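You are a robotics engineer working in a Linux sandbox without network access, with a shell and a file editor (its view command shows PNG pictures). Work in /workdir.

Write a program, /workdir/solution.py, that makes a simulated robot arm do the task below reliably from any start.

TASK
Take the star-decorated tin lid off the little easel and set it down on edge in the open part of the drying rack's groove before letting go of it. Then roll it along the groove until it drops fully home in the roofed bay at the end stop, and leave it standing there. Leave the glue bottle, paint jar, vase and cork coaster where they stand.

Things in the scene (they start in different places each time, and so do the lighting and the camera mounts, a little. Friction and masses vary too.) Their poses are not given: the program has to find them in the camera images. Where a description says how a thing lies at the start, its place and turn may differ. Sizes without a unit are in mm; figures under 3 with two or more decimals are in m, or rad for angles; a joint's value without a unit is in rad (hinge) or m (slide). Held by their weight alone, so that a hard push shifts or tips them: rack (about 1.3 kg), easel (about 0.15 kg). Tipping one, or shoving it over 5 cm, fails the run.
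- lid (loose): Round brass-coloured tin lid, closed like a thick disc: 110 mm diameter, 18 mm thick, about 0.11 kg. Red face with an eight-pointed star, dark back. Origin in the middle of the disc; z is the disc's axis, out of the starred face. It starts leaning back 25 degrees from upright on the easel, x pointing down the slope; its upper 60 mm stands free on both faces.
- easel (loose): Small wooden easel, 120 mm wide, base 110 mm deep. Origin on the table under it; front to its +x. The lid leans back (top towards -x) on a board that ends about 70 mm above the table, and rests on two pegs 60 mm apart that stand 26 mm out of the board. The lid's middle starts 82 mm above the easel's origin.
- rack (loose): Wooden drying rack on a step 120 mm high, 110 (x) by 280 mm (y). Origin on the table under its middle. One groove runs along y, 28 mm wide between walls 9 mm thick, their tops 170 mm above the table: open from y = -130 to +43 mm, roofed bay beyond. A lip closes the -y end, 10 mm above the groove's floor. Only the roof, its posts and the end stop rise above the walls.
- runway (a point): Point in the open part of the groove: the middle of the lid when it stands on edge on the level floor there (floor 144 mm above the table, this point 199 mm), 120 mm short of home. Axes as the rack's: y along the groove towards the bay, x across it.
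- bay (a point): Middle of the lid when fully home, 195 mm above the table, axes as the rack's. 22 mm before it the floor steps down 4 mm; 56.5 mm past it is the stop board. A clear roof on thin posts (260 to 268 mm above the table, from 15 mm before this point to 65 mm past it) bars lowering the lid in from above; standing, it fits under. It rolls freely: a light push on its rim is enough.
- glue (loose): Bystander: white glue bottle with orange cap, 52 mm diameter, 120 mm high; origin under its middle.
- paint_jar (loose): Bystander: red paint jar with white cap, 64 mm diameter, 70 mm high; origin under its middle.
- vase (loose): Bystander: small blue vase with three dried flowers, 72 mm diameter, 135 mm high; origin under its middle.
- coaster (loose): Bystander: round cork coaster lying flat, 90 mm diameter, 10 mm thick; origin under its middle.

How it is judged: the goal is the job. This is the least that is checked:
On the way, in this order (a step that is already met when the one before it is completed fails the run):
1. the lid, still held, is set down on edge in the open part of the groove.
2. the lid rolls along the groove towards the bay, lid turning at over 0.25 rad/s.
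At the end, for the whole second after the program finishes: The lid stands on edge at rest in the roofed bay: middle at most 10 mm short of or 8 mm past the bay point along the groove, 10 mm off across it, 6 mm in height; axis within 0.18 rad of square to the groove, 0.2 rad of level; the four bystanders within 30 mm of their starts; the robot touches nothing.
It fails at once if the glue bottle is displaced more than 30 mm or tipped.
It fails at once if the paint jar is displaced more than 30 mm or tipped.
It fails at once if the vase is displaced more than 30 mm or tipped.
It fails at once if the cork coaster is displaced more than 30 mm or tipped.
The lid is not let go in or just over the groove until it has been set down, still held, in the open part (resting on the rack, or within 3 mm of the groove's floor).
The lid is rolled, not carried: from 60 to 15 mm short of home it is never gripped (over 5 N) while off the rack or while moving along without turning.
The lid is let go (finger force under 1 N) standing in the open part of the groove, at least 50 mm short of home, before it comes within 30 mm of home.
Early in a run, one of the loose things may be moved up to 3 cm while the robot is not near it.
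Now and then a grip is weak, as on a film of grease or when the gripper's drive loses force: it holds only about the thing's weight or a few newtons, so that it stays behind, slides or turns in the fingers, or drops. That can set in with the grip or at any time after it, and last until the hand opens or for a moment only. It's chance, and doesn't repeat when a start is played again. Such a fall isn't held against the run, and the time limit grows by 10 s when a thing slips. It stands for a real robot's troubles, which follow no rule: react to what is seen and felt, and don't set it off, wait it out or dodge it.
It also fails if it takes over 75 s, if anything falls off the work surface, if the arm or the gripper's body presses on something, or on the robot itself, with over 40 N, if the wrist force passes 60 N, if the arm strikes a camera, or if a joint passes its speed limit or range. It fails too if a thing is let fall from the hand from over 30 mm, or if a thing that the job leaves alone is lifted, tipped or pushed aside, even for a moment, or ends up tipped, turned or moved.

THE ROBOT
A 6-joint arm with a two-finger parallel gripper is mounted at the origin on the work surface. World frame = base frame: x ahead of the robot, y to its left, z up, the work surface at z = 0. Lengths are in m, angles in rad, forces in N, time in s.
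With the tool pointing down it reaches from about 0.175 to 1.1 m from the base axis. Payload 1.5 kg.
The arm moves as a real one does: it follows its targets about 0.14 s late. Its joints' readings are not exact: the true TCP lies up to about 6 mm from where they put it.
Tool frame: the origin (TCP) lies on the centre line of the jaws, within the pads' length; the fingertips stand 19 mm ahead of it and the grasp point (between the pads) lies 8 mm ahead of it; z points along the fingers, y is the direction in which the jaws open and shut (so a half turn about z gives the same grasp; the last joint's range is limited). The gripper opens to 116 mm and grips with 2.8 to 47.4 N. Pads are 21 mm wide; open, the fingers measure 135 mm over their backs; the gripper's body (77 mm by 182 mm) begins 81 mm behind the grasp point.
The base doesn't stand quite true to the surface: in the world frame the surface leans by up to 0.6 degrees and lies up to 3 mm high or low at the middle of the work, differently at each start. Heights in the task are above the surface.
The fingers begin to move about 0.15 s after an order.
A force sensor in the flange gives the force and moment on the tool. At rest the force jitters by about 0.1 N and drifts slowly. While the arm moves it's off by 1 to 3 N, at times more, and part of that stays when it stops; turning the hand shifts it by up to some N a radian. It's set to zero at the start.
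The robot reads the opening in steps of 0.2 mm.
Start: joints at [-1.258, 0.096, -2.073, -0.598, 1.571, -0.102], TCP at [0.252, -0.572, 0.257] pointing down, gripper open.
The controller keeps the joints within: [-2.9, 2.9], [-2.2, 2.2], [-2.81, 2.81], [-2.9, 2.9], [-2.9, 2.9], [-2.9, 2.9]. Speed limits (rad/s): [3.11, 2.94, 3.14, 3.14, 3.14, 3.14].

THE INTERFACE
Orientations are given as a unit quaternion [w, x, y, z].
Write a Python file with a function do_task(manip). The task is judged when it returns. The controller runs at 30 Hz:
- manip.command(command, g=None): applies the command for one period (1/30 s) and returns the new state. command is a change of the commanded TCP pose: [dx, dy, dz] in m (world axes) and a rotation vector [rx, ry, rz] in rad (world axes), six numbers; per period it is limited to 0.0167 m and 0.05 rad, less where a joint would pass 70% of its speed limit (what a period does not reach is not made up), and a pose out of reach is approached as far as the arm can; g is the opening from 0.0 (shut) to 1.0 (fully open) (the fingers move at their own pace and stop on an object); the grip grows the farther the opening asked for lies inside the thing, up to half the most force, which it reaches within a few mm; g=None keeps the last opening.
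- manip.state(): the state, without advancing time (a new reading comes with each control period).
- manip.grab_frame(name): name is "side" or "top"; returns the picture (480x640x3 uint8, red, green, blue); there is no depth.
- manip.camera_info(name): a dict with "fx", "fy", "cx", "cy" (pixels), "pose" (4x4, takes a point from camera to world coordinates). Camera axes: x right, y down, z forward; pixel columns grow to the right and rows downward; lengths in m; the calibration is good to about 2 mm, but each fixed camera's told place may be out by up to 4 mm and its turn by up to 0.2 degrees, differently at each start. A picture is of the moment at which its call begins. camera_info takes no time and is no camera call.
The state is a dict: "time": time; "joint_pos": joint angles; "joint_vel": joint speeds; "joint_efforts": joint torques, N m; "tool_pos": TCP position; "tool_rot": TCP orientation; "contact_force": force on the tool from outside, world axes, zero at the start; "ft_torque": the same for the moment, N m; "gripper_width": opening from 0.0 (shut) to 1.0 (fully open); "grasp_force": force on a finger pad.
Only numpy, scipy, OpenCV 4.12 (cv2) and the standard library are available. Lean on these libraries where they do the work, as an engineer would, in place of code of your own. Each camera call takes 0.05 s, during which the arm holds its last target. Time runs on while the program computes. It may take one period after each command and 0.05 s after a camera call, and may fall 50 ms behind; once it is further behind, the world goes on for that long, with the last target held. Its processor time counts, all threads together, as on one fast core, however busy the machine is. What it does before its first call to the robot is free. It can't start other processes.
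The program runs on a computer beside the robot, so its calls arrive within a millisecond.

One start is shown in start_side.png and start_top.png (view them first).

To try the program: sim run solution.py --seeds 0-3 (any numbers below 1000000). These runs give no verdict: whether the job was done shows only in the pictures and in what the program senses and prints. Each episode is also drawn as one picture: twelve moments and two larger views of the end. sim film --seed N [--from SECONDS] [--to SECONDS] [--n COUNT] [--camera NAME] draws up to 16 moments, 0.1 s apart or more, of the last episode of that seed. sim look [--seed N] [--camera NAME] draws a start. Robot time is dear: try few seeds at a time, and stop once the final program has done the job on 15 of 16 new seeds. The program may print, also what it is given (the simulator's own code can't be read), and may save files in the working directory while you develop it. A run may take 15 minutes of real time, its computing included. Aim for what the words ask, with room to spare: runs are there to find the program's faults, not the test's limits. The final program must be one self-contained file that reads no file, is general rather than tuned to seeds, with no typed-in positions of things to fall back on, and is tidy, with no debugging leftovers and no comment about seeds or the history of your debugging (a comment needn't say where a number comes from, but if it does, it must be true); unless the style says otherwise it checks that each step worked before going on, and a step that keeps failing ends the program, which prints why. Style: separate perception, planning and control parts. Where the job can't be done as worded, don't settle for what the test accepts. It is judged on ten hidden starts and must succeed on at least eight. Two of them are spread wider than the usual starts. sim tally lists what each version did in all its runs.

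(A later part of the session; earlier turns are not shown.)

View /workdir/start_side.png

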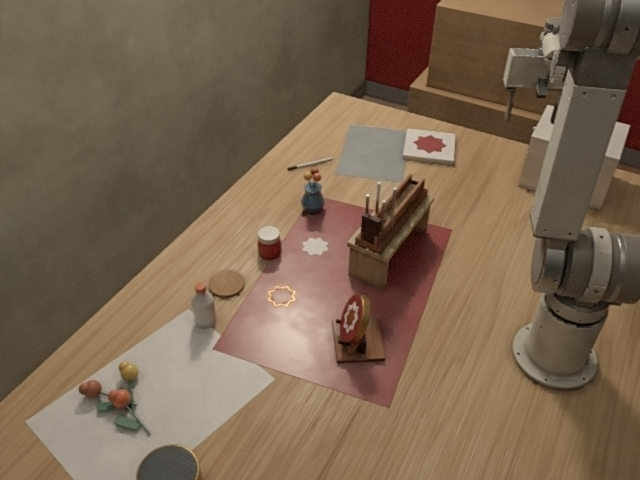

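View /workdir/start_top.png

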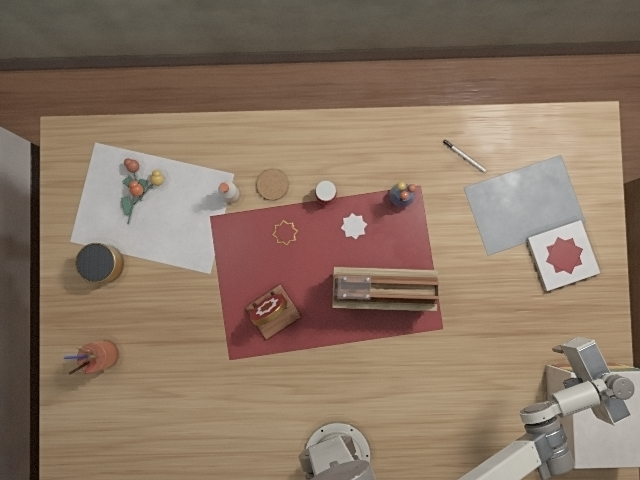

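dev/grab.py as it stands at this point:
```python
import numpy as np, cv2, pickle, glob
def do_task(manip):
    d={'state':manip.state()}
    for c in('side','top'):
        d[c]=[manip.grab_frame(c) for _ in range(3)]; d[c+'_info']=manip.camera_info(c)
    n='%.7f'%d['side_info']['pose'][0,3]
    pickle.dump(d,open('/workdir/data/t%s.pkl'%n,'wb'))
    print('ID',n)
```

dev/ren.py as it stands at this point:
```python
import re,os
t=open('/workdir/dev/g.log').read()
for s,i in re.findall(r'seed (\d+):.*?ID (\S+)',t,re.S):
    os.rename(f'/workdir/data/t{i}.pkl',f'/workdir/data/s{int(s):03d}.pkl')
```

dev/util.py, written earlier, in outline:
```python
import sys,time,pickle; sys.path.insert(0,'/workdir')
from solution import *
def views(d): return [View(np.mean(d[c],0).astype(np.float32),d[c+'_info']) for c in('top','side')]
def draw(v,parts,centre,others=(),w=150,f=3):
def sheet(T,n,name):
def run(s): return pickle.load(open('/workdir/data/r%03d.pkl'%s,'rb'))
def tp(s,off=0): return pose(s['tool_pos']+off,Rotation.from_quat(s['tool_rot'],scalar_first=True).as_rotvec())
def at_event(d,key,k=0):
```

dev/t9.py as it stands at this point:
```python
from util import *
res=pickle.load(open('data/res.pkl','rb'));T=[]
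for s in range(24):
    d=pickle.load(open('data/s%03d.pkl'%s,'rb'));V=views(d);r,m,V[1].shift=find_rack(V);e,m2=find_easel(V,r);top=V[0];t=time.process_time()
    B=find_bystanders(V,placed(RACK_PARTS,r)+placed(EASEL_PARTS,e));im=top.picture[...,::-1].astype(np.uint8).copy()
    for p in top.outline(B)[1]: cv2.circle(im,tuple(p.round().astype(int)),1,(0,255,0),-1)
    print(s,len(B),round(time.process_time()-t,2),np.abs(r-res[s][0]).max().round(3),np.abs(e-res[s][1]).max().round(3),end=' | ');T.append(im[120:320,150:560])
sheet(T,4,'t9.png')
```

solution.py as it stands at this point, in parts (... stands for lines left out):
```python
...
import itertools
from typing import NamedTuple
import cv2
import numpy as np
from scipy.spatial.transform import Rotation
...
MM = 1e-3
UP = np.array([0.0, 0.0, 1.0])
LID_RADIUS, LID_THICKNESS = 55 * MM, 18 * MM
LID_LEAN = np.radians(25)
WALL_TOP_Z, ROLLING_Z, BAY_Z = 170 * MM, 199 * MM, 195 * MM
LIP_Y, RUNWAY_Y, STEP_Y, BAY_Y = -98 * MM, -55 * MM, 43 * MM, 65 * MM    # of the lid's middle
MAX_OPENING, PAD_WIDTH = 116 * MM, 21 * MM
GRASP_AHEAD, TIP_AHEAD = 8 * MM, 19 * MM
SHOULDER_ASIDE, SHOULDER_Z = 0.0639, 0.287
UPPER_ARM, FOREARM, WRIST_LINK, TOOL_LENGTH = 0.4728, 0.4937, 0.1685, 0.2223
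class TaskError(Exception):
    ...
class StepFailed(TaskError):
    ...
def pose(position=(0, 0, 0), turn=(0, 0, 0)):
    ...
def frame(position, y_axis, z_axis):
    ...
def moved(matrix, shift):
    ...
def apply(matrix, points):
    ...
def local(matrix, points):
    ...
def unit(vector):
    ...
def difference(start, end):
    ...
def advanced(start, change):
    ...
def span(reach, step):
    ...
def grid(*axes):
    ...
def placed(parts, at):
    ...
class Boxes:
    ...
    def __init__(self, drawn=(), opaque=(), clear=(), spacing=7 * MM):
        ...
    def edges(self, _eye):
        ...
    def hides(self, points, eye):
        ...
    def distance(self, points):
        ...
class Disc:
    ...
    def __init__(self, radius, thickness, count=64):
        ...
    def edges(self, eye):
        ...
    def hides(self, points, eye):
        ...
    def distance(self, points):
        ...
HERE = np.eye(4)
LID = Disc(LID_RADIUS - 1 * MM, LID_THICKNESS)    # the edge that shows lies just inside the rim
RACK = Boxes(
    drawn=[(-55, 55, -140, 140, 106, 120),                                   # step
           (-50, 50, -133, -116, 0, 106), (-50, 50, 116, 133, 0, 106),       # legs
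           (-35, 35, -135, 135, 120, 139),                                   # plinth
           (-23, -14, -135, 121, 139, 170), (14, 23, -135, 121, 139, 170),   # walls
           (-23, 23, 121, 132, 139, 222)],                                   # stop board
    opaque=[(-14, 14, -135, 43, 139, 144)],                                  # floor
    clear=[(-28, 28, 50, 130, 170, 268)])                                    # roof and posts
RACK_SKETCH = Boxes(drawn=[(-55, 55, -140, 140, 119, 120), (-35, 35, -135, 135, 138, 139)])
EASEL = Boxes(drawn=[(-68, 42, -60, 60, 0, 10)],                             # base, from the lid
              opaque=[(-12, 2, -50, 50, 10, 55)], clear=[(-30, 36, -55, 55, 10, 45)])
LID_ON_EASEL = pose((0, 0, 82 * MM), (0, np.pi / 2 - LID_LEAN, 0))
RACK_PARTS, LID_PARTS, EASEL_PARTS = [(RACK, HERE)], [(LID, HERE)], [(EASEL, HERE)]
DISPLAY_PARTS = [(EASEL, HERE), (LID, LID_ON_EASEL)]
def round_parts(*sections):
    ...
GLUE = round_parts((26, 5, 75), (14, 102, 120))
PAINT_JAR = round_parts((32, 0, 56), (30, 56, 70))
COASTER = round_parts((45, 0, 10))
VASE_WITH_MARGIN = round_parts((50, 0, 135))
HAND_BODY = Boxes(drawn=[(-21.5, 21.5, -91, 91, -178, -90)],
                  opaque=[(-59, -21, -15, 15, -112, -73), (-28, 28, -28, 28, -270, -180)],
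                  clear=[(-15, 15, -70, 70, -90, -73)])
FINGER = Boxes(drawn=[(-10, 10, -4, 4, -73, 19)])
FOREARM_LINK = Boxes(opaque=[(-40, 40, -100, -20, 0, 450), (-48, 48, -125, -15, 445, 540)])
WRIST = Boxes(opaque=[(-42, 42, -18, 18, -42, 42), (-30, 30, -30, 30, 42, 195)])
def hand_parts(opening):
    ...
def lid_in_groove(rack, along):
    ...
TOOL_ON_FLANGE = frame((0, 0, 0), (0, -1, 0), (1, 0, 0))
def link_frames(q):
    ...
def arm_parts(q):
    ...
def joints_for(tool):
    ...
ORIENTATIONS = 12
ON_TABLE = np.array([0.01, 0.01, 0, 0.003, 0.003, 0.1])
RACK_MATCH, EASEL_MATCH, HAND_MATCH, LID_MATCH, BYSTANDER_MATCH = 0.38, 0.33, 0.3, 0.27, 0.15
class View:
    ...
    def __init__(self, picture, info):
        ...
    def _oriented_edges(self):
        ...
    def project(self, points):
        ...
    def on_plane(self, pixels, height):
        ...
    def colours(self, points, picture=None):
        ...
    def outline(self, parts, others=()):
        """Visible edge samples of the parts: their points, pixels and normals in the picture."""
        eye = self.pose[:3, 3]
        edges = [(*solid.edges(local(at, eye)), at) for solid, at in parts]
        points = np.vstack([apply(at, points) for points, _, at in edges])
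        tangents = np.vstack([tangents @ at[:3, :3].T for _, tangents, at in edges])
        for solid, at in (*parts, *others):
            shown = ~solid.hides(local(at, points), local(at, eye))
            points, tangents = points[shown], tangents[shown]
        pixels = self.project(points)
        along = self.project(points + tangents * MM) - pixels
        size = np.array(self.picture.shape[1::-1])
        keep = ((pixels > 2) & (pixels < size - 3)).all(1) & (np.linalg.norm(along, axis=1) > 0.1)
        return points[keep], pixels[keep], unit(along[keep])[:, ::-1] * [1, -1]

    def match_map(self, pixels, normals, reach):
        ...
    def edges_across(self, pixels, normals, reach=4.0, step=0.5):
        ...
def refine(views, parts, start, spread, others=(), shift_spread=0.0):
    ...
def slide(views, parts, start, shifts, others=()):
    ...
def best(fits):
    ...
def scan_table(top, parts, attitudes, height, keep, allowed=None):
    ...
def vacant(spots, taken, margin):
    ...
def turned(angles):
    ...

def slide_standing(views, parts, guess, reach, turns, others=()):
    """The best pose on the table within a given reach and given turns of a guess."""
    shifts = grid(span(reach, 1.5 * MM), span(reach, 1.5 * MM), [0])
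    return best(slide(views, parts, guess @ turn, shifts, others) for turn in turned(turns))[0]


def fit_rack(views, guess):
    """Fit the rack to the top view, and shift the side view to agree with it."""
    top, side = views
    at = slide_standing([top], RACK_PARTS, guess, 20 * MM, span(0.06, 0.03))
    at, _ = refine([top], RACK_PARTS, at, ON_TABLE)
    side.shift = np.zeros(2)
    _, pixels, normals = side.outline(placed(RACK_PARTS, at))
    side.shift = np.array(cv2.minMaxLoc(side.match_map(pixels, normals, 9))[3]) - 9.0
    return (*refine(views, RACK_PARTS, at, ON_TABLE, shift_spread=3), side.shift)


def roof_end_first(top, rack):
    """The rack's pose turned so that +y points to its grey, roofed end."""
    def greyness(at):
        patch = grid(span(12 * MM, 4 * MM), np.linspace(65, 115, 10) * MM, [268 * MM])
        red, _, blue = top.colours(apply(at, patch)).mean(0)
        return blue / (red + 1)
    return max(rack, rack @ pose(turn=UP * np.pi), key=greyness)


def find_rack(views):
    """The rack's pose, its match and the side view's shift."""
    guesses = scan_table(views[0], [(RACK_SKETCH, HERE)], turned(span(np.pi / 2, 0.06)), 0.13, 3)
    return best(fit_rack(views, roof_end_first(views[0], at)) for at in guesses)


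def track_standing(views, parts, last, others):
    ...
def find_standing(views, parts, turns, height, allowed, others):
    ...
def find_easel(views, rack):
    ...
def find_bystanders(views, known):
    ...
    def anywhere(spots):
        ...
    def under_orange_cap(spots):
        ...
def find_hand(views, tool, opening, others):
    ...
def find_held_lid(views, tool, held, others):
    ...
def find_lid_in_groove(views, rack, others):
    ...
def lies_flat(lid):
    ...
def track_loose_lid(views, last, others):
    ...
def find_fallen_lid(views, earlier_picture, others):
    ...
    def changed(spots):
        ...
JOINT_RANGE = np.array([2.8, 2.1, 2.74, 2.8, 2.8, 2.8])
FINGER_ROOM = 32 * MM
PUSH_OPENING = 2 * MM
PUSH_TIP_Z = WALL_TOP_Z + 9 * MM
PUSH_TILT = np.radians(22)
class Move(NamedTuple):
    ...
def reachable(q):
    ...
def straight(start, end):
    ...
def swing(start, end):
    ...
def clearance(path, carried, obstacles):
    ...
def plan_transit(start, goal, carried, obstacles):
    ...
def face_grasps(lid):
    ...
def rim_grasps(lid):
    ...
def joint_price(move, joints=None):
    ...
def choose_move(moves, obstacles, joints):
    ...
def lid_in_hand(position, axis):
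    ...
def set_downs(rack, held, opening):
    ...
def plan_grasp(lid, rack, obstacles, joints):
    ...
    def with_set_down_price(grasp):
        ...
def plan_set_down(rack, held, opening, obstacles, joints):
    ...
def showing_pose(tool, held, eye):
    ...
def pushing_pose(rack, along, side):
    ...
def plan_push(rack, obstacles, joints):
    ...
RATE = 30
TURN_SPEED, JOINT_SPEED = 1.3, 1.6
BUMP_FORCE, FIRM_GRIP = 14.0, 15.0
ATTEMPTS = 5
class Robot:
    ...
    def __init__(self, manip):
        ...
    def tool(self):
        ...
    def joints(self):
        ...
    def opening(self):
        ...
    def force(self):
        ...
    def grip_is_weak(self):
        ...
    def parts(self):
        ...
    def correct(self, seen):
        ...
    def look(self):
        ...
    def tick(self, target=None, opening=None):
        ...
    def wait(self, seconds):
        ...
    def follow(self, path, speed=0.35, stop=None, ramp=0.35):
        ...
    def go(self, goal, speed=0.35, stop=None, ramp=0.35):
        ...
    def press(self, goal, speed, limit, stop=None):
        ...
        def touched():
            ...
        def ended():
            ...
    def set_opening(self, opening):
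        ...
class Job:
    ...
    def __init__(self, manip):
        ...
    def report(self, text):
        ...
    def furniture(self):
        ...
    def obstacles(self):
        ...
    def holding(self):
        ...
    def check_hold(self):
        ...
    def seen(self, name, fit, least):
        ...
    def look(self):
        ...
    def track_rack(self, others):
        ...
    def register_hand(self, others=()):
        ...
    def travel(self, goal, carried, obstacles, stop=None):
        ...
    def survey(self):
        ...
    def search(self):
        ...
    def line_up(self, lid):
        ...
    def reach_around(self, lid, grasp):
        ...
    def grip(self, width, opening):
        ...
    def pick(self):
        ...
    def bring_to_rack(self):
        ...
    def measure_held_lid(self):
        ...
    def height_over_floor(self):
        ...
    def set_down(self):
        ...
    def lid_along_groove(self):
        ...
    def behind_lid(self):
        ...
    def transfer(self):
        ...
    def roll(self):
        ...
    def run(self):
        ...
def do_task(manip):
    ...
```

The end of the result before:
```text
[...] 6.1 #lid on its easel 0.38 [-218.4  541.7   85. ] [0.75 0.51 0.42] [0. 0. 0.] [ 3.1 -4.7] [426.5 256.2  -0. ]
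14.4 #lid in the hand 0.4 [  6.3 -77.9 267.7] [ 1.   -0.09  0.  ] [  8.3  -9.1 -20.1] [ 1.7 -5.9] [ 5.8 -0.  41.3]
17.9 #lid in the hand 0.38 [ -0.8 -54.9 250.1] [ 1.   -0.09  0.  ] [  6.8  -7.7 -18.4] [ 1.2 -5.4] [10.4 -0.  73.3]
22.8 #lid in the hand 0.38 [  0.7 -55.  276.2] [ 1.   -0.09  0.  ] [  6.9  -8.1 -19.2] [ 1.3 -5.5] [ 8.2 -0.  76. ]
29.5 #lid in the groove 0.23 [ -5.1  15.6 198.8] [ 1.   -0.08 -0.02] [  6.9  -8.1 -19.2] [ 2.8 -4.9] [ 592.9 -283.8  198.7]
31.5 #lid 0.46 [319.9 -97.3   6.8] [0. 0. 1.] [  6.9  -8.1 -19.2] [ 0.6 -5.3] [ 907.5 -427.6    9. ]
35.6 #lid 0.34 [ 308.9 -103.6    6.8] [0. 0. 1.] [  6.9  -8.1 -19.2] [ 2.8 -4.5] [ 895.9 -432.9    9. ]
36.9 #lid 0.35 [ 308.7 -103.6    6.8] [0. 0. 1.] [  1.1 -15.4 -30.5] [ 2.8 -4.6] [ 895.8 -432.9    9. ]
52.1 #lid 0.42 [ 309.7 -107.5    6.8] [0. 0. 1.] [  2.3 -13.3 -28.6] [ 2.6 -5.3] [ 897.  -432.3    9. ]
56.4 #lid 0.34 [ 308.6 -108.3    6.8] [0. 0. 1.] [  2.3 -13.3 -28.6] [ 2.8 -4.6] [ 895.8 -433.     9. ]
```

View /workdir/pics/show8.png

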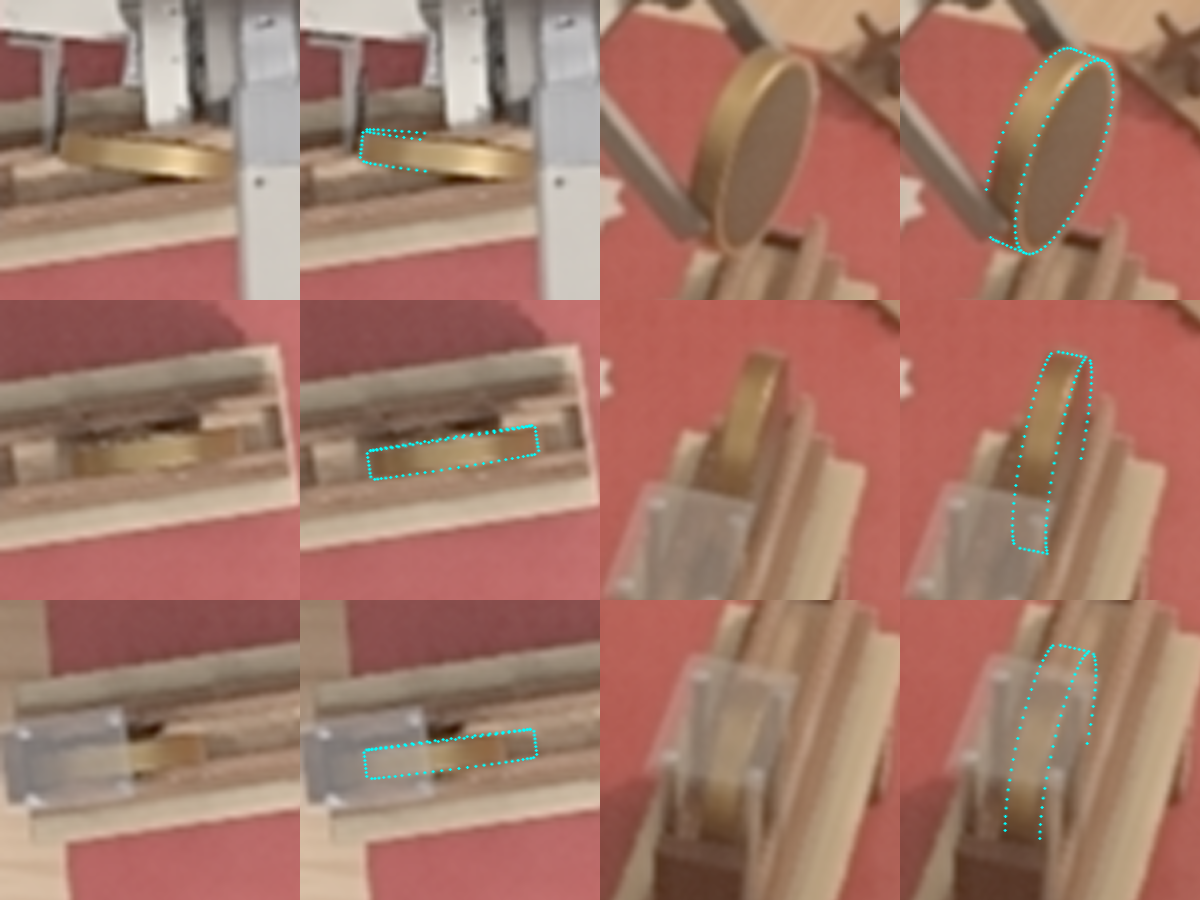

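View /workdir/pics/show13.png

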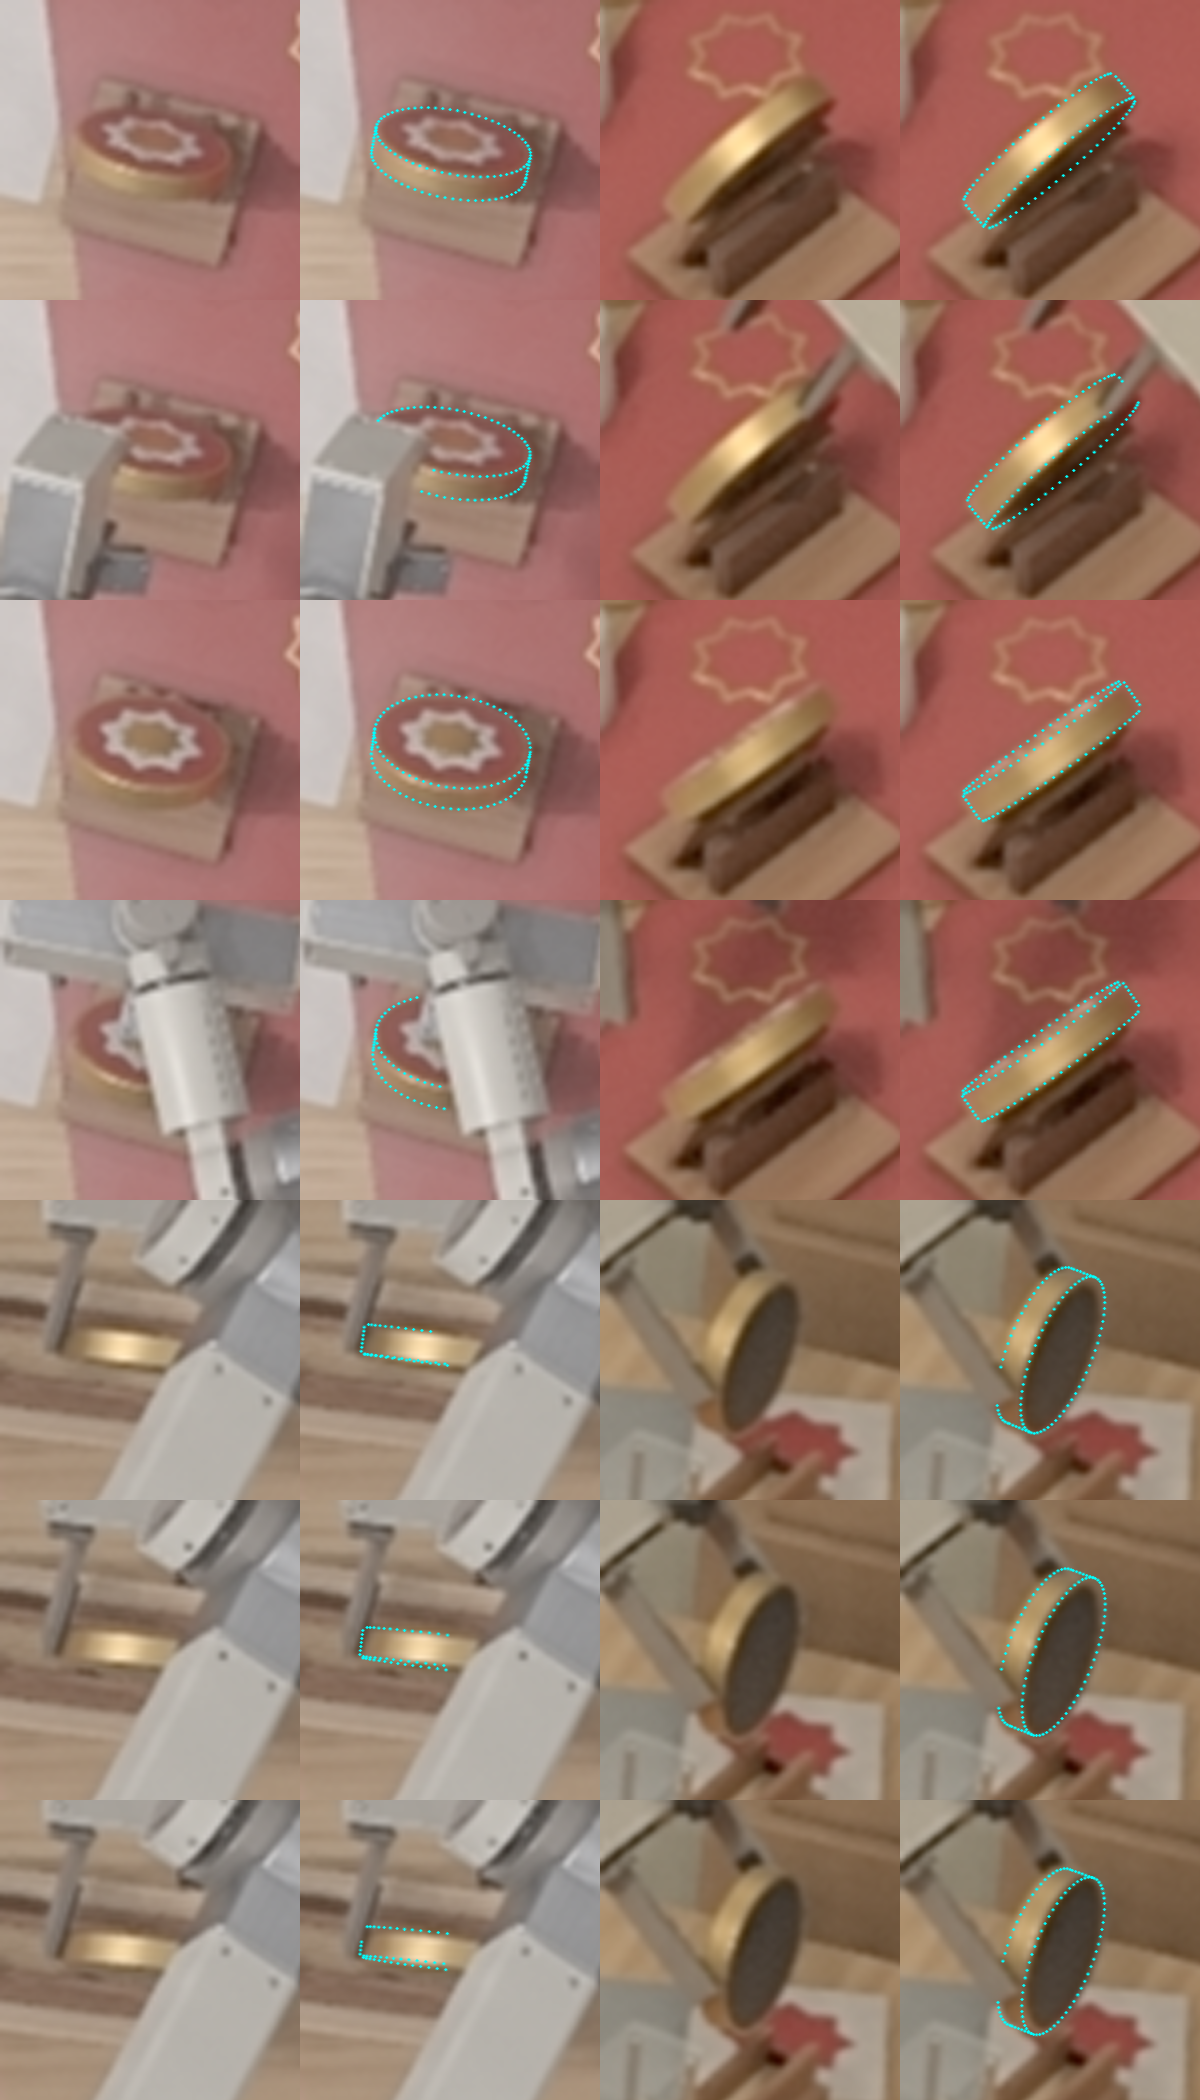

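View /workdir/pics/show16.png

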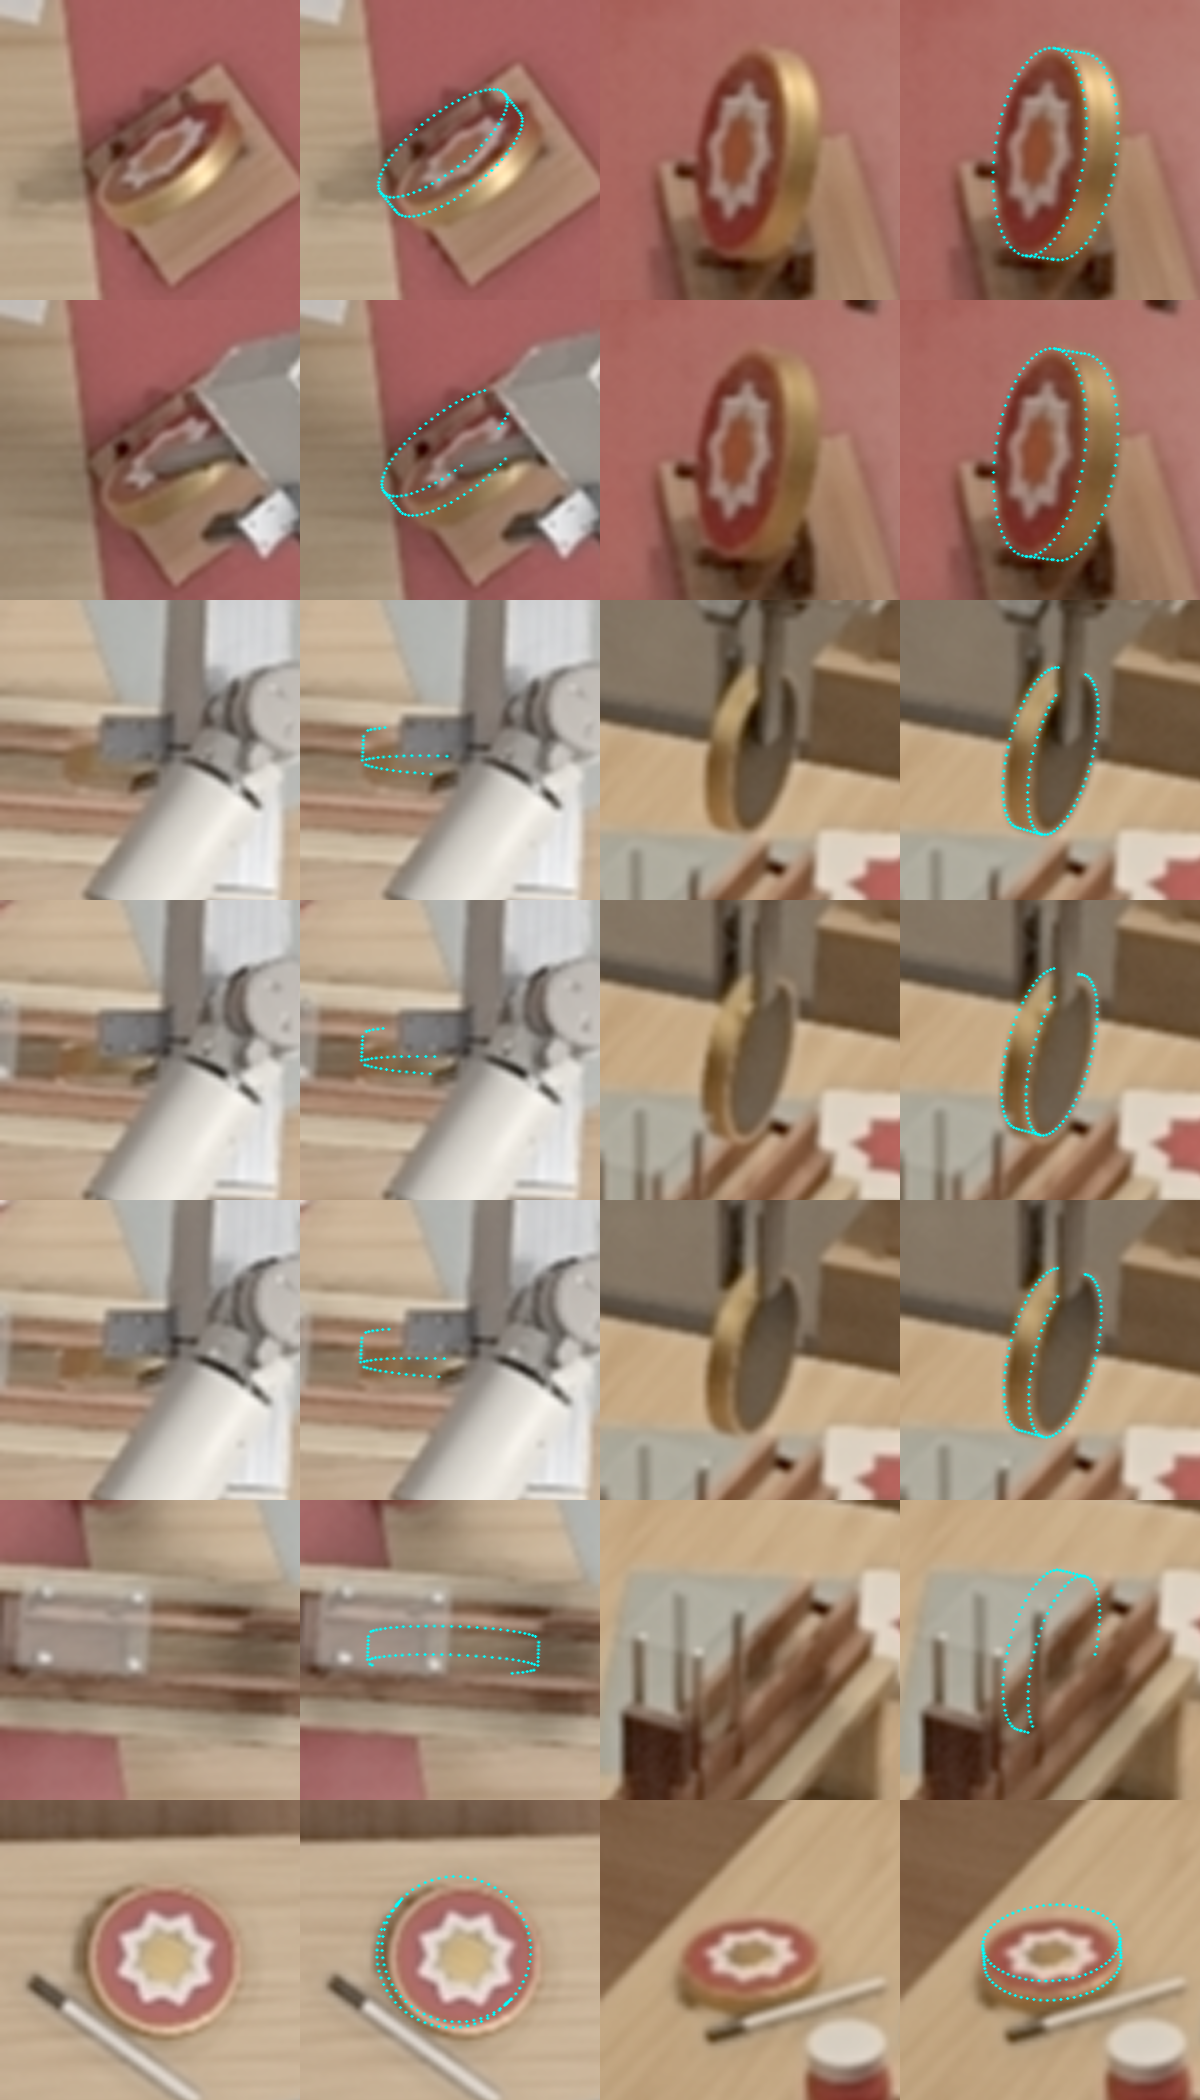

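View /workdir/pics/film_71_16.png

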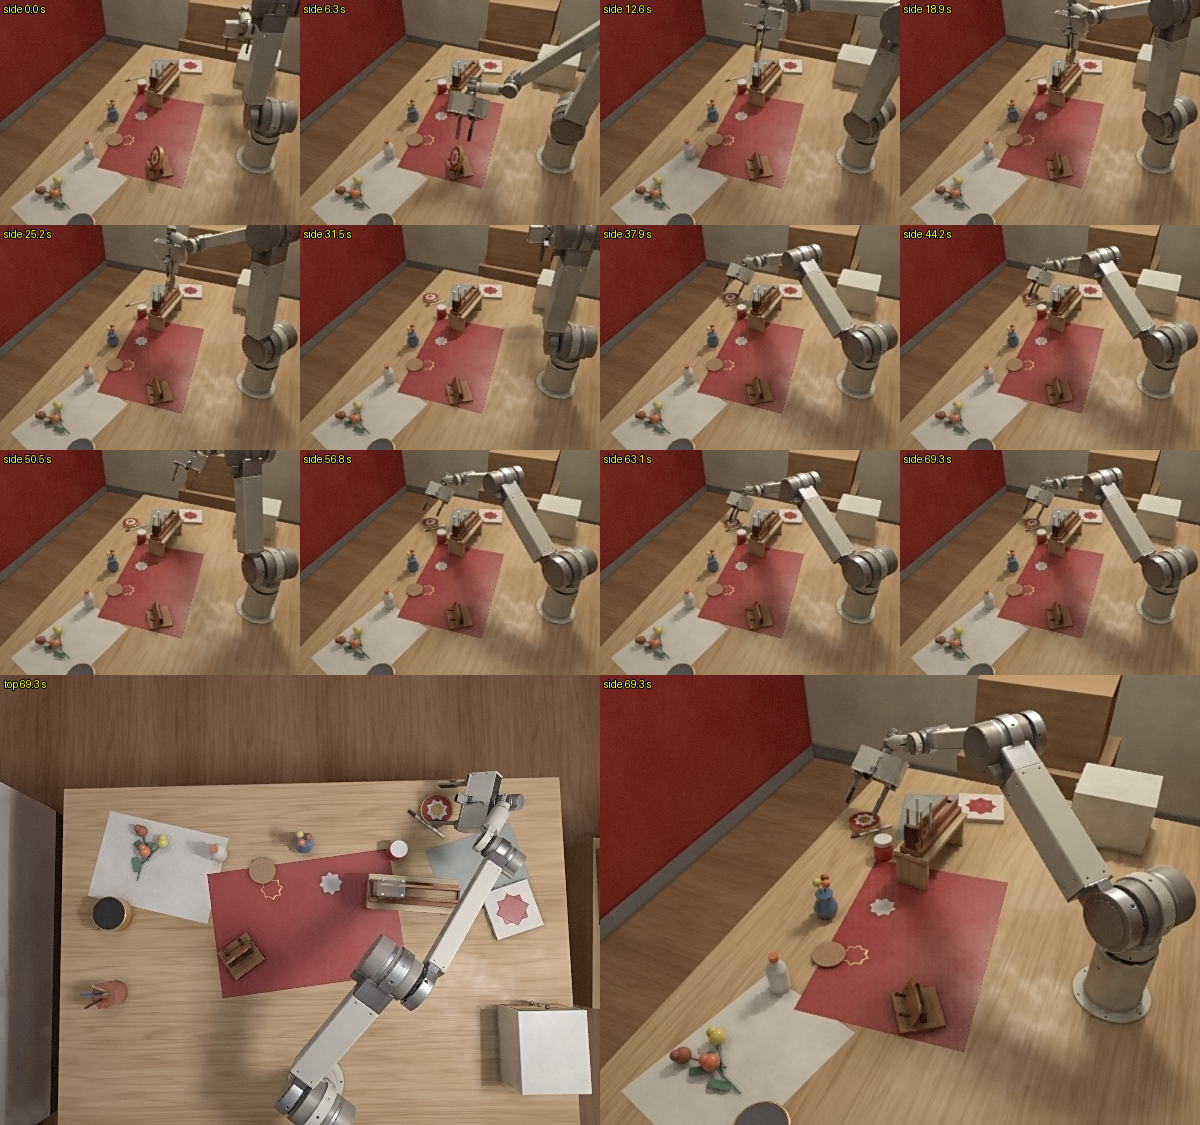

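```bash
cd /workdir; sed -i 's/range(3)/range(2)/' dev/grab.py; sim run dev/grab.py --seeds 24-63 > dev/g.log; python3 dev/ren.py; python3 - <<'E'
s=open('/workdir/solution.py').read()
def rep(a,b,new):
    global s
    i=s.index(a);j=s.index(b,i) if b else len(s);s=s[:i]+new+s[j:]
def sub(a,b):
    global s
    assert s.count(a)==1,a
    s=s.replace(a,b)
sub('''        pixels = self.project(points)
        along =''','''        return self.in_picture(points, tangents)

    def in_picture(self, points, tangents):
        pixels = self.project(points)
        along =''')
rep("def fit_rack","def roof_end_first",'''def table_shift(views):
    """The side view's shift that lays the top view's edges, taken to be on the table, over its own."""
    top, side = views
    rows, columns = np.nonzero(cv2.Canny(top.picture.astype(np.uint8), 50, 100))
    xx, xy, yy = top.tensor[rows, columns].T
    angle = np.arctan2(2 * xy, xx - yy) / 2
    pixels = np.column_stack([columns, rows])
    points = top.on_plane(pixels, 0)
    tangents = unit(top.on_plane(pixels + np.column_stack([-np.sin(angle), np.cos(angle)]), 0) - points)
    near = (np.abs(points[:, :2] - [0.55, 0]) < [0.35, 0.5]).all(1)
    _, pixels, normals = side.in_picture(points[near], tangents[near])
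    reach = 11
    return side.shift + cv2.minMaxLoc(side.match_map(pixels, normals, reach))[3] - reach


def fit_rack(views, guess, rough_shift):
    """Fit the rack to the top view, and trim the side view's shift to agree with it."""
    top, side = views
    at = slide_standing([top], RACK_PARTS, guess, 20 * MM, span(0.06, 0.03))
    at, _ = refine([top], RACK_PARTS, at, ON_TABLE)
    side.shift = rough_shift
    _, pixels, normals = side.outline(placed(RACK_PARTS, at))
    reach = 2
    side.shift = rough_shift + cv2.minMaxLoc(side.match_map(pixels, normals, reach))[3] - reach
    return (*refine(views, RACK_PARTS, at, ON_TABLE, shift_spread=1), side.shift)


''')
sub("    return best(fit_rack(views, roof_end_first(views[0], at)) for","    rough_shift = table_shift(views)\n    return best(fit_rack(views, roof_end_first(views[0], at), rough_shift) for")
open('/workdir/solution.py','w').write(s)
E
cat > dev/t11.py <<'E'
from util import *
from multiprocessing import Pool
def one(s):
    d=pickle.load(open('data/s%03d.pkl'%s,'rb'));d['top']=d['top'][:2];d['side']=d['side'][:2];V=views(d);ts=table_shift(V)
    r,m,sh=find_rack(V);V[1].shift=sh;e,m2=find_easel(V,r);R=placed(RACK_PARTS,r)
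    mt=[refine([v],P,a,np.zeros(6),o)[1] for P,a,o in((RACK_PARTS,r,()),(DISPLAY_PARTS,e,R)) for v in V]
    e2,m3=refine(V,DISPLAY_PARTS,e,ON_TABLE,R,3);ds=V[1].shift-sh
    ob=R+placed(EASEL_PARTS,e);ob+=find_bystanders(V,ob);g=plan_grasp(e@LID_ON_EASEL,r,ob,d['state']['joint_pos'])
    y=lambda a:round(np.arctan2(a[1,0],a[0,0]),2)
    return f"{s} {r[:2,3].round(2)} {y(r)} {e[:2,3].round(2)} {y(e)} m {m:.2f} {m2:.2f} {np.round(mt,2)} sh {ts} {(sh-ts).round(1)} {ds.round(1)} q3 {joints_for(g.goal)[2]:.2f} c {g.cost:.2f}",(r,e,sh)
if __name__=='__main__':
    o=Pool(4).map(one,range(64));print('\n'.join(x[0] for x in o));pickle.dump({i:x[1] for i,x in enumerate(o)},open('data/res.pkl','wb'))
E
OMP_NUM_THREADS=1 python3 dev/t11.py
```

```text
0 [0.54 0.13] -0.29 [ 0.53 -0.25] 0.19 m 0.63 0.45 [0.69 0.55 0.47 0.38] sh [3. 0.] [-0.2  1.1] [-0.7  0.9] q3 -2.43 c 0.00
1 [ 0.54 -0.12] 0.27 [0.63 0.22] -0.43 m 0.63 0.49 [0.71 0.53 0.47 0.45] sh [ 0. -3.] [-0.4  0.3] [0.8 0.5] q3 -2.22 c 0.00
2 [0.59 0.21] -0.25 [ 0.47 -0.08] -0.08 m 0.59 0.51 [0.61 0.56 0.53 0.43] sh [0. 0.] [-0.4  0.9] [-0.4  0.8] q3 -2.57 c 0.70
3 [ 0.53 -0.24] 0.05 [0.54 0.14] -0.69 m 0.55 0.52 [0.64 0.45 0.5  0.49] sh [0. 0.] [0.2 0. ] [0.  0.6] q3 -2.42 c 0.00
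4 [0.65 0.19] -0.25 [ 0.47 -0.19] -0.17 m 0.54 0.51 [0.55 0.51 0.52 0.45] sh [ 2. -1.] [-0.   0.5] [-0.3 -0.8] q3 -2.59 c 0.35
5 [ 0.48 -0.27] -0.13 [0.59 0.08] -0.59 m 0.58 0.54 [0.65 0.5  0.53 0.5 ] sh [-1.  0.] [0.7 0.8] [-0.5  0.3] q3 -2.38 c 0.00
6 [0.51 0.19] -0.08 [ 0.52 -0.2 ] 0.11 m 0.58 0.52 [0.66 0.49 0.53 0.46] sh [-1. -1.] [-0.   0.3] [0.4 0.1] q3 -2.51 c 0.00
7 [ 0.4  -0.25] -0.16 [0.54 0.2 ] 0.05 m 0.55 0.46 [0.62 0.47 0.39 0.48] sh [0. 1.] [0.3 0.2] [-0.   0.2] q3 -2.47 c 0.00
8 [0.41 0.18] 0.17 [ 0.48 -0.29] -0.42 m 0.52 0.53 [0.6  0.43 0.47 0.53] sh [ 1. -1.] [0.1 0.1] [-0.5  0.1] q3 -2.50 c 0.00
9 [ 0.54 -0.1 ] 0.17 [0.45 0.15] 0.42 m 0.56 0.55 [0.68 0.44 0.51 0.54] sh [0. 4.] [ 0.4 -0.9] [0.4 0.7] q3 -2.67 c 0.35
10 [0.49 0.15] -0.21 [ 0.47 -0.11] 0.47 m 0.56 0.55 [0.59 0.51 0.6  0.42] sh [0. 2.] [ 0.6 -0.1] [-0.4 -0. ] q3 -2.58 c 0.17
11 [0.59 0.17] -0.28 [ 0.49 -0.23] -0.71 m 0.56 0.52 [0.59 0.51 0.46 0.53] sh [-4.  0.] [ 0.6 -0.2] [-0.3  0.3] q3 -2.55 c 0.00
12 [ 0.43 -0.14] -0.19 [0.54 0.28] -0.46 m 0.56 0.46 [0.61 0.51 0.46 0.41] sh [ 0. -2.] [-0.5  0.1] [0.3 0.8] q3 -2.31 c 0.00
13 [ 0.52 -0.27] -0.14 [0.56 0.27] -0.27 m 0.60 0.49 [0.61 0.56 0.38 0.55] sh [5. 0.] [-0.1 -0.7] [-0.2  0.9] q3 -2.32 c 0.00
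14 [ 0.59 -0.08] 0.22 [0.64 0.25] 0.6 m 0.57 0.46 [0.68 0.44 0.45 0.43] sh [-1. -2.] [-0.   0.5] [-0.  -0.1] q3 -2.22 c 0.00
15 [0.47 0.17] -0.27 [ 0.47 -0.17] -0.42 m 0.59 0.46 [0.6  0.55 0.43 0.45] sh [1. 1.] [-0.   0.1] [0.3 0.3] q3 -2.56 c 0.52
16 [ 0.6 -0.3] -0.09 [0.42 0.24] 0.6 m 0.55 0.54 [0.55 0.53 0.57 0.46] sh [-3. -1.] [ 0.9 -0.9] [-0.5  0.9] q3 -2.56 c 0.70
17 [0.47 0.22] -0.08 [ 0.46 -0.07] 0.35 m 0.58 0.51 [0.61 0.54 0.53 0.43] sh [-1. -4.] [-0.3 -0.3] [0.2 0.8] q3 -2.58 c 0.35
18 [ 0.53 -0.09] -0.25 [0.53 0.18] 0.31 m 0.54 0.56 [0.61 0.46 0.54 0.53] sh [0. 0.] [-0.3  1.1] [ 0.6 -0.3] q3 -2.52 c 0.00
19 [ 0.52 -0.13] -0.26 [0.43 0.14] 0.21 m 0.60 0.53 [0.61 0.57 0.59 0.41] sh [1. 0.] [0.  0.9] [-0.2 -0.3] q3 -2.56 c 0.87
20 [ 0.55 -0.17] 0.01 [0.42 0.15] 0.21 m 0.56 0.51 [0.71 0.42 0.55 0.42] sh [-2. -1.] [-0.1  0.2] [-0.2  0.7] q3 -2.54 c 0.87
21 [0.51 0.13] -0.25 [ 0.6  -0.16] -0.23 m 0.60 0.53 [0.63 0.55 0.53 0.45] sh [4. 0.] [ 0.7 -0. ] [-0.9  0.4] q3 -2.38 c 0.00
22 [ 0.43 -0.12] 0.09 [0.53 0.2 ] 0.22 m 0.58 0.47 [0.69 0.46 0.46 0.42] sh [1. 1.] [-0.6 -0.9] [0.3 1.2] q3 -2.50 c 0.00
23 [0.56 0.28] -0.23 [ 0.6  -0.08] 0.28 m 0.64 0.45 [0.67 0.58 0.5  0.35] sh [ 0. -1.] [0.6 1.3] [-0.8 -0.6] q3 -2.39 c 0.00
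24 [ 0.48 -0.13] 0.0 [0.53 0.15] -0.13 m 0.57 0.46 [0.64 0.49 0.45 0.43] sh [ 0. -5.] [-0.1  1. ] [-0.3 -0.9] q3 -2.51 c 0.00
25 [0.52 0.14] -0.08 [ 0.54 -0.16] 0.55 m 0.58 0.47 [0.66 0.5  0.49 0.4 ] sh [-1.  0.] [-0.4  0. ] [ 0.8 -0.1] q3 -2.45 c 0.00
26 [0.55 0.22] 0.12 [ 0.53 -0.22] -0.66 m 0.55 0.52 [0.65 0.43 0.49 0.5 ] sh [-3.  0.] [0.3 0.5] [-0.6 -0.4] q3 -2.47 c 0.00
27 [ 0.64 -0.25] -0.11 [0.5  0.27] -0.42 m 0.57 0.52 [0.62 0.5  0.52 0.47] sh [1. 0.] [-0.2  1.1] [ 0.2 -0.1] q3 -2.42 c 0.00
28 [0.5  0.13] -0.28 [ 0.59 -0.09] 0.28 m 0.63 0.45 [0.7  0.55 0.47 0.33] sh [ 0. -2.] [-0.4  0.8] [0.6 0.3] q3 -2.42 c 0.00
29 [0.55 0.08] -0.14 [ 0.45 -0.24] -0.13 m 0.61 0.51 [0.67 0.54 0.54 0.43] sh [1. 1.] [0.3 0.8] [-0.1 -0.7] q3 -2.59 c 0.17
30 [0.45 0.14] 0.06 [ 0.47 -0.2 ] -0.4 m 0.59 0.41 [0.59 0.56 0.38 0.39] sh [-2. -1.] [0.  1.2] [ 0.7 -1.1] q3 -2.62 c 0.00
31 [ 0.5  -0.32] -0.01 [0.6  0.26] 0.0 m 0.48 0.42 [0.5  0.44 0.38 0.43] sh [4. 0.] [ 0.1 -1.1] [1.1 1. ] q3 -2.29 c 0.00
32 [ 0.64 -0.12] -0.11 [0.47 0.22] -0.15 m 0.60 0.50 [0.64 0.54 0.44 0.52] sh [ 0. -3.] [0.3 0.6] [-0.7 -0.2] q3 -2.57 c 0.00
33 [ 0.48 -0.19] -0.15 [0.6  0.27] -0.09 m 0.60 0.52 [0.7  0.49 0.45 0.54] sh [0. 1.] [-0.1 -0.3] [0.6 0.3] q3 -2.28 c 0.00
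34 [0.49 0.15] 0.09 [ 0.56 -0.21] 0.39 m 0.59 0.48 [0.7  0.48 0.47 0.44] sh [1. 3.] [-0.5  0.5] [ 0.9 -0.6] q3 -2.38 c 0.00
35 [ 0.49 -0.31] 0.27 [0.43 0.25] 0.39 m 0.56 0.54 [0.55 0.56 0.5  0.52] sh [2. 1.] [-0.6 -0.1] [ 0.4 -0.6] q3 -2.56 c 0.52
36 [0.59 0.28] -0.06 [ 0.53 -0.12] 0.25 m 0.58 0.45 [0.61 0.52 0.47 0.38] sh [-1. -1.] [-0.9  0.7] [ 0.6 -1. ] q3 -2.53 c 0.00
37 [ 0.49 -0.3 ] 0.13 [0.44 0.17] -0.08 m 0.55 0.44 [0.57 0.52 0.47 0.34] sh [-1. -1.] [ 1.2 -1.6] [-0.6  2.9] q3 -2.58 c 0.35
38 [0.43 0.13] 0.08 [ 0.51 -0.14] -0.09 m 0.58 0.44 [0.64 0.51 0.45 0.37] sh [3. 0.] [-0.3  0.5] [-0.2 -0.5] q3 -2.57 c 0.00
39 [ 0.47 -0.1 ] -0.11 [0.49 0.21] -0.26 m 0.57 0.48 [0.63 0.49 0.48 0.43] sh [ 0. -1.] [-0.6  1.3] [ 0.4 -0.8] q3 -2.51 c 0.00
40 [ 0.47 -0.23] -0.27 [0.54 0.15] -0.35 m 0.60 0.50 [0.67 0.51 0.5  0.45] sh [-2.  0.] [ 1.3 -0.8] [-1.4  0.9] q3 -2.48 c 0.00
41 [0.44 0.22] 0.2 [ 0.46 -0.12] 0.56 m 0.57 0.50 [0.67 0.46 0.49 0.46] sh [-2. -5.] [-0.1  0.8] [ 0.4 -0.8] q3 -2.56 c 0.17
42 [0.53 0.11] 0.12 [ 0.61 -0.21] 0.16 m 0.60 0.43 [0.68 0.51 0.44 0.36] sh [-1. -1.] [-0.1  0.1] [0.2 0.8] q3 -2.30 c 0.00
43 [0.52 0.18] 0.2 [ 0.48 -0.19] -0.55 m 0.54 0.56 [0.67 0.41 0.51 0.56] sh [ 2. -3.] [-0.3  0.8] [0.3 0.4] q3 -2.54 c 0.35
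44 [0.56 0.17] 0.28 [ 0.57 -0.23] -0.44 m 0.55 0.51 [0.65 0.45 0.47 0.49] sh [ 2. -1.] [0.  0.2] [-0.4 -0.4] q3 -2.39 c 0.00
45 [0.58 0.19] 0.18 [ 0.6  -0.26] 0.15 m 0.52 0.50 [0.62 0.42 0.53 0.41] sh [-1.  2.] [-0.2  0.8] [ 0.2 -0.6] q3 -2.28 c 0.00
46 [0.57 0.28] 0.07 [ 0.61 -0.17] 0.63 m 0.52 0.42 [0.58 0.44 0.44 0.37] sh [-1.  1.] [-1.1  1.7] [ 1.1 -1.3] q3 -2.27 c 0.00
47 [0.52 0.3 ] -0.24 [ 0.61 -0.18] 0.16 m 0.55 0.49 [0.59 0.5  0.52 0.41] sh [ 3. -1.] [0.2 1.5] [-0.8 -0.4] q3 -2.32 c 0.00
48 [0.47 0.28] 0.12 [ 0.65 -0.28] -0.1 m 0.57 0.39 [0.65 0.48 0.34 0.39] sh [0. 2.] [0.5 1.2] [-0.7 -1.4] q3 -2.16 c 0.00
49 [0.43 0.26] 0.07 [ 0.43 -0.2 ] -0.01 m 0.58 0.48 [0.65 0.5  0.56 0.35] sh [0. 0.] [0.2 0.1] [-0.6  1.1] q3 -2.59 c 0.35
50 [0.58 0.09] 0.28 [ 0.42 -0.16] 0.18 m 0.58 0.50 [0.69 0.47 0.53 0.44] sh [1. 0.] [-0.5  0.4] [0.1 0.2] q3 -2.61 c 0.35
51 [ 0.56 -0.17] -0.17 [0.51 0.2 ] 0.11 m 0.57 0.45 [0.67 0.45 0.48 0.37] sh [1. 0.] [ 0.1 -0.5] [0.3 1. ] q3 -2.52 c 0.00
52 [ 0.52 -0.2 ] -0.29 [0.65 0.14] -0.67 m 0.56 0.56 [0.54 0.55 0.55 0.52] sh [-1. -1.] [0.2 0.9] [-0.3 -0.2] q3 -2.21 c 0.00
53 [ 0.61 -0.12] 0.26 [0.4 0.3] 0.4 m 0.56 0.45 [0.56 0.54 0.32 0.53] sh [ 0. -2.] [ 0.8 -1.2] [-0.3  1.9] q3 -2.57 c 0.35
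54 [ 0.4  -0.29] 0.04 [0.53 0.1 ] -0.81 m 0.50 0.54 [0.59 0.41 0.57 0.45] sh [1. 1.] [0.7 0.1] [-0.6  0.8] q3 -2.46 c 0.00
55 [ 0.47 -0.15] -0.16 [0.53 0.17] 0.57 m 0.58 0.53 [0.71 0.43 0.48 0.53] sh [-4. -1.] [ 0.5 -0.7] [-0.1  0.4] q3 -2.52 c 0.00
56 [0.44 0.18] 0.13 [ 0.51 -0.19] 0.27 m 0.51 0.49 [0.6  0.42 0.53 0.4 ] sh [1. 1.] [0.4 1.3] [-0.1 -1.3] q3 -2.51 c 0.00
57 [0.65 0.19] -0.1 [ 0.58 -0.3 ] 0.28 m 0.56 0.47 [0.6  0.5  0.43 0.46] sh [ 1. -2.] [-0.3 -0.1] [-0.4  0.8] q3 -2.25 c 0.00
58 [ 0.54 -0.11] -0.18 [0.48 0.12] -0.61 m 0.56 0.56 [0.61 0.49 0.55 0.5 ] sh [-1.  1.] [-0.6  1. ] [ 0.2 -0.6] q3 -2.59 c 0.00
59 [ 0.45 -0.09] -0.07 [0.6  0.32] 0.13 m 0.63 0.45 [0.7  0.54 0.41 0.45] sh [1. 0.] [0.  0.2] [-0.6  0.9] q3 -2.23 c 0.00
60 [ 0.48 -0.26] 0.29 [0.53 0.06] -0.15 m 0.58 0.55 [0.6  0.55 0.52 0.53] sh [2. 2.] [-0.2  0.7] [ 0.4 -0.2] q3 -2.55 c 0.00
61 [ 0.45 -0.22] 0.12 [0.56 0.31] 0.3 m 0.58 0.44 [0.68 0.47 0.45 0.37] sh [4. 0.] [-0.7  0.6] [ 0.9 -0.7] q3 -2.32 c 0.00
62 [ 0.56 -0.27] -0.13 [0.44 0.31] 0.68 m 0.51 0.47 [0.58 0.43 0.45 0.44] sh [-2.  0.] [-0.1 -1. ] [0.2 1.9] q3 -2.57 c 0.00
63 [ 0.52 -0.17] 0.01 [0.61 0.21] -0.13 m 0.58 0.50 [0.65 0.5  0.5  0.44] sh [-2.  2.] [ 0.7 -0.4] [-0.6  0.6] q3 -2.31 c 0.00
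```

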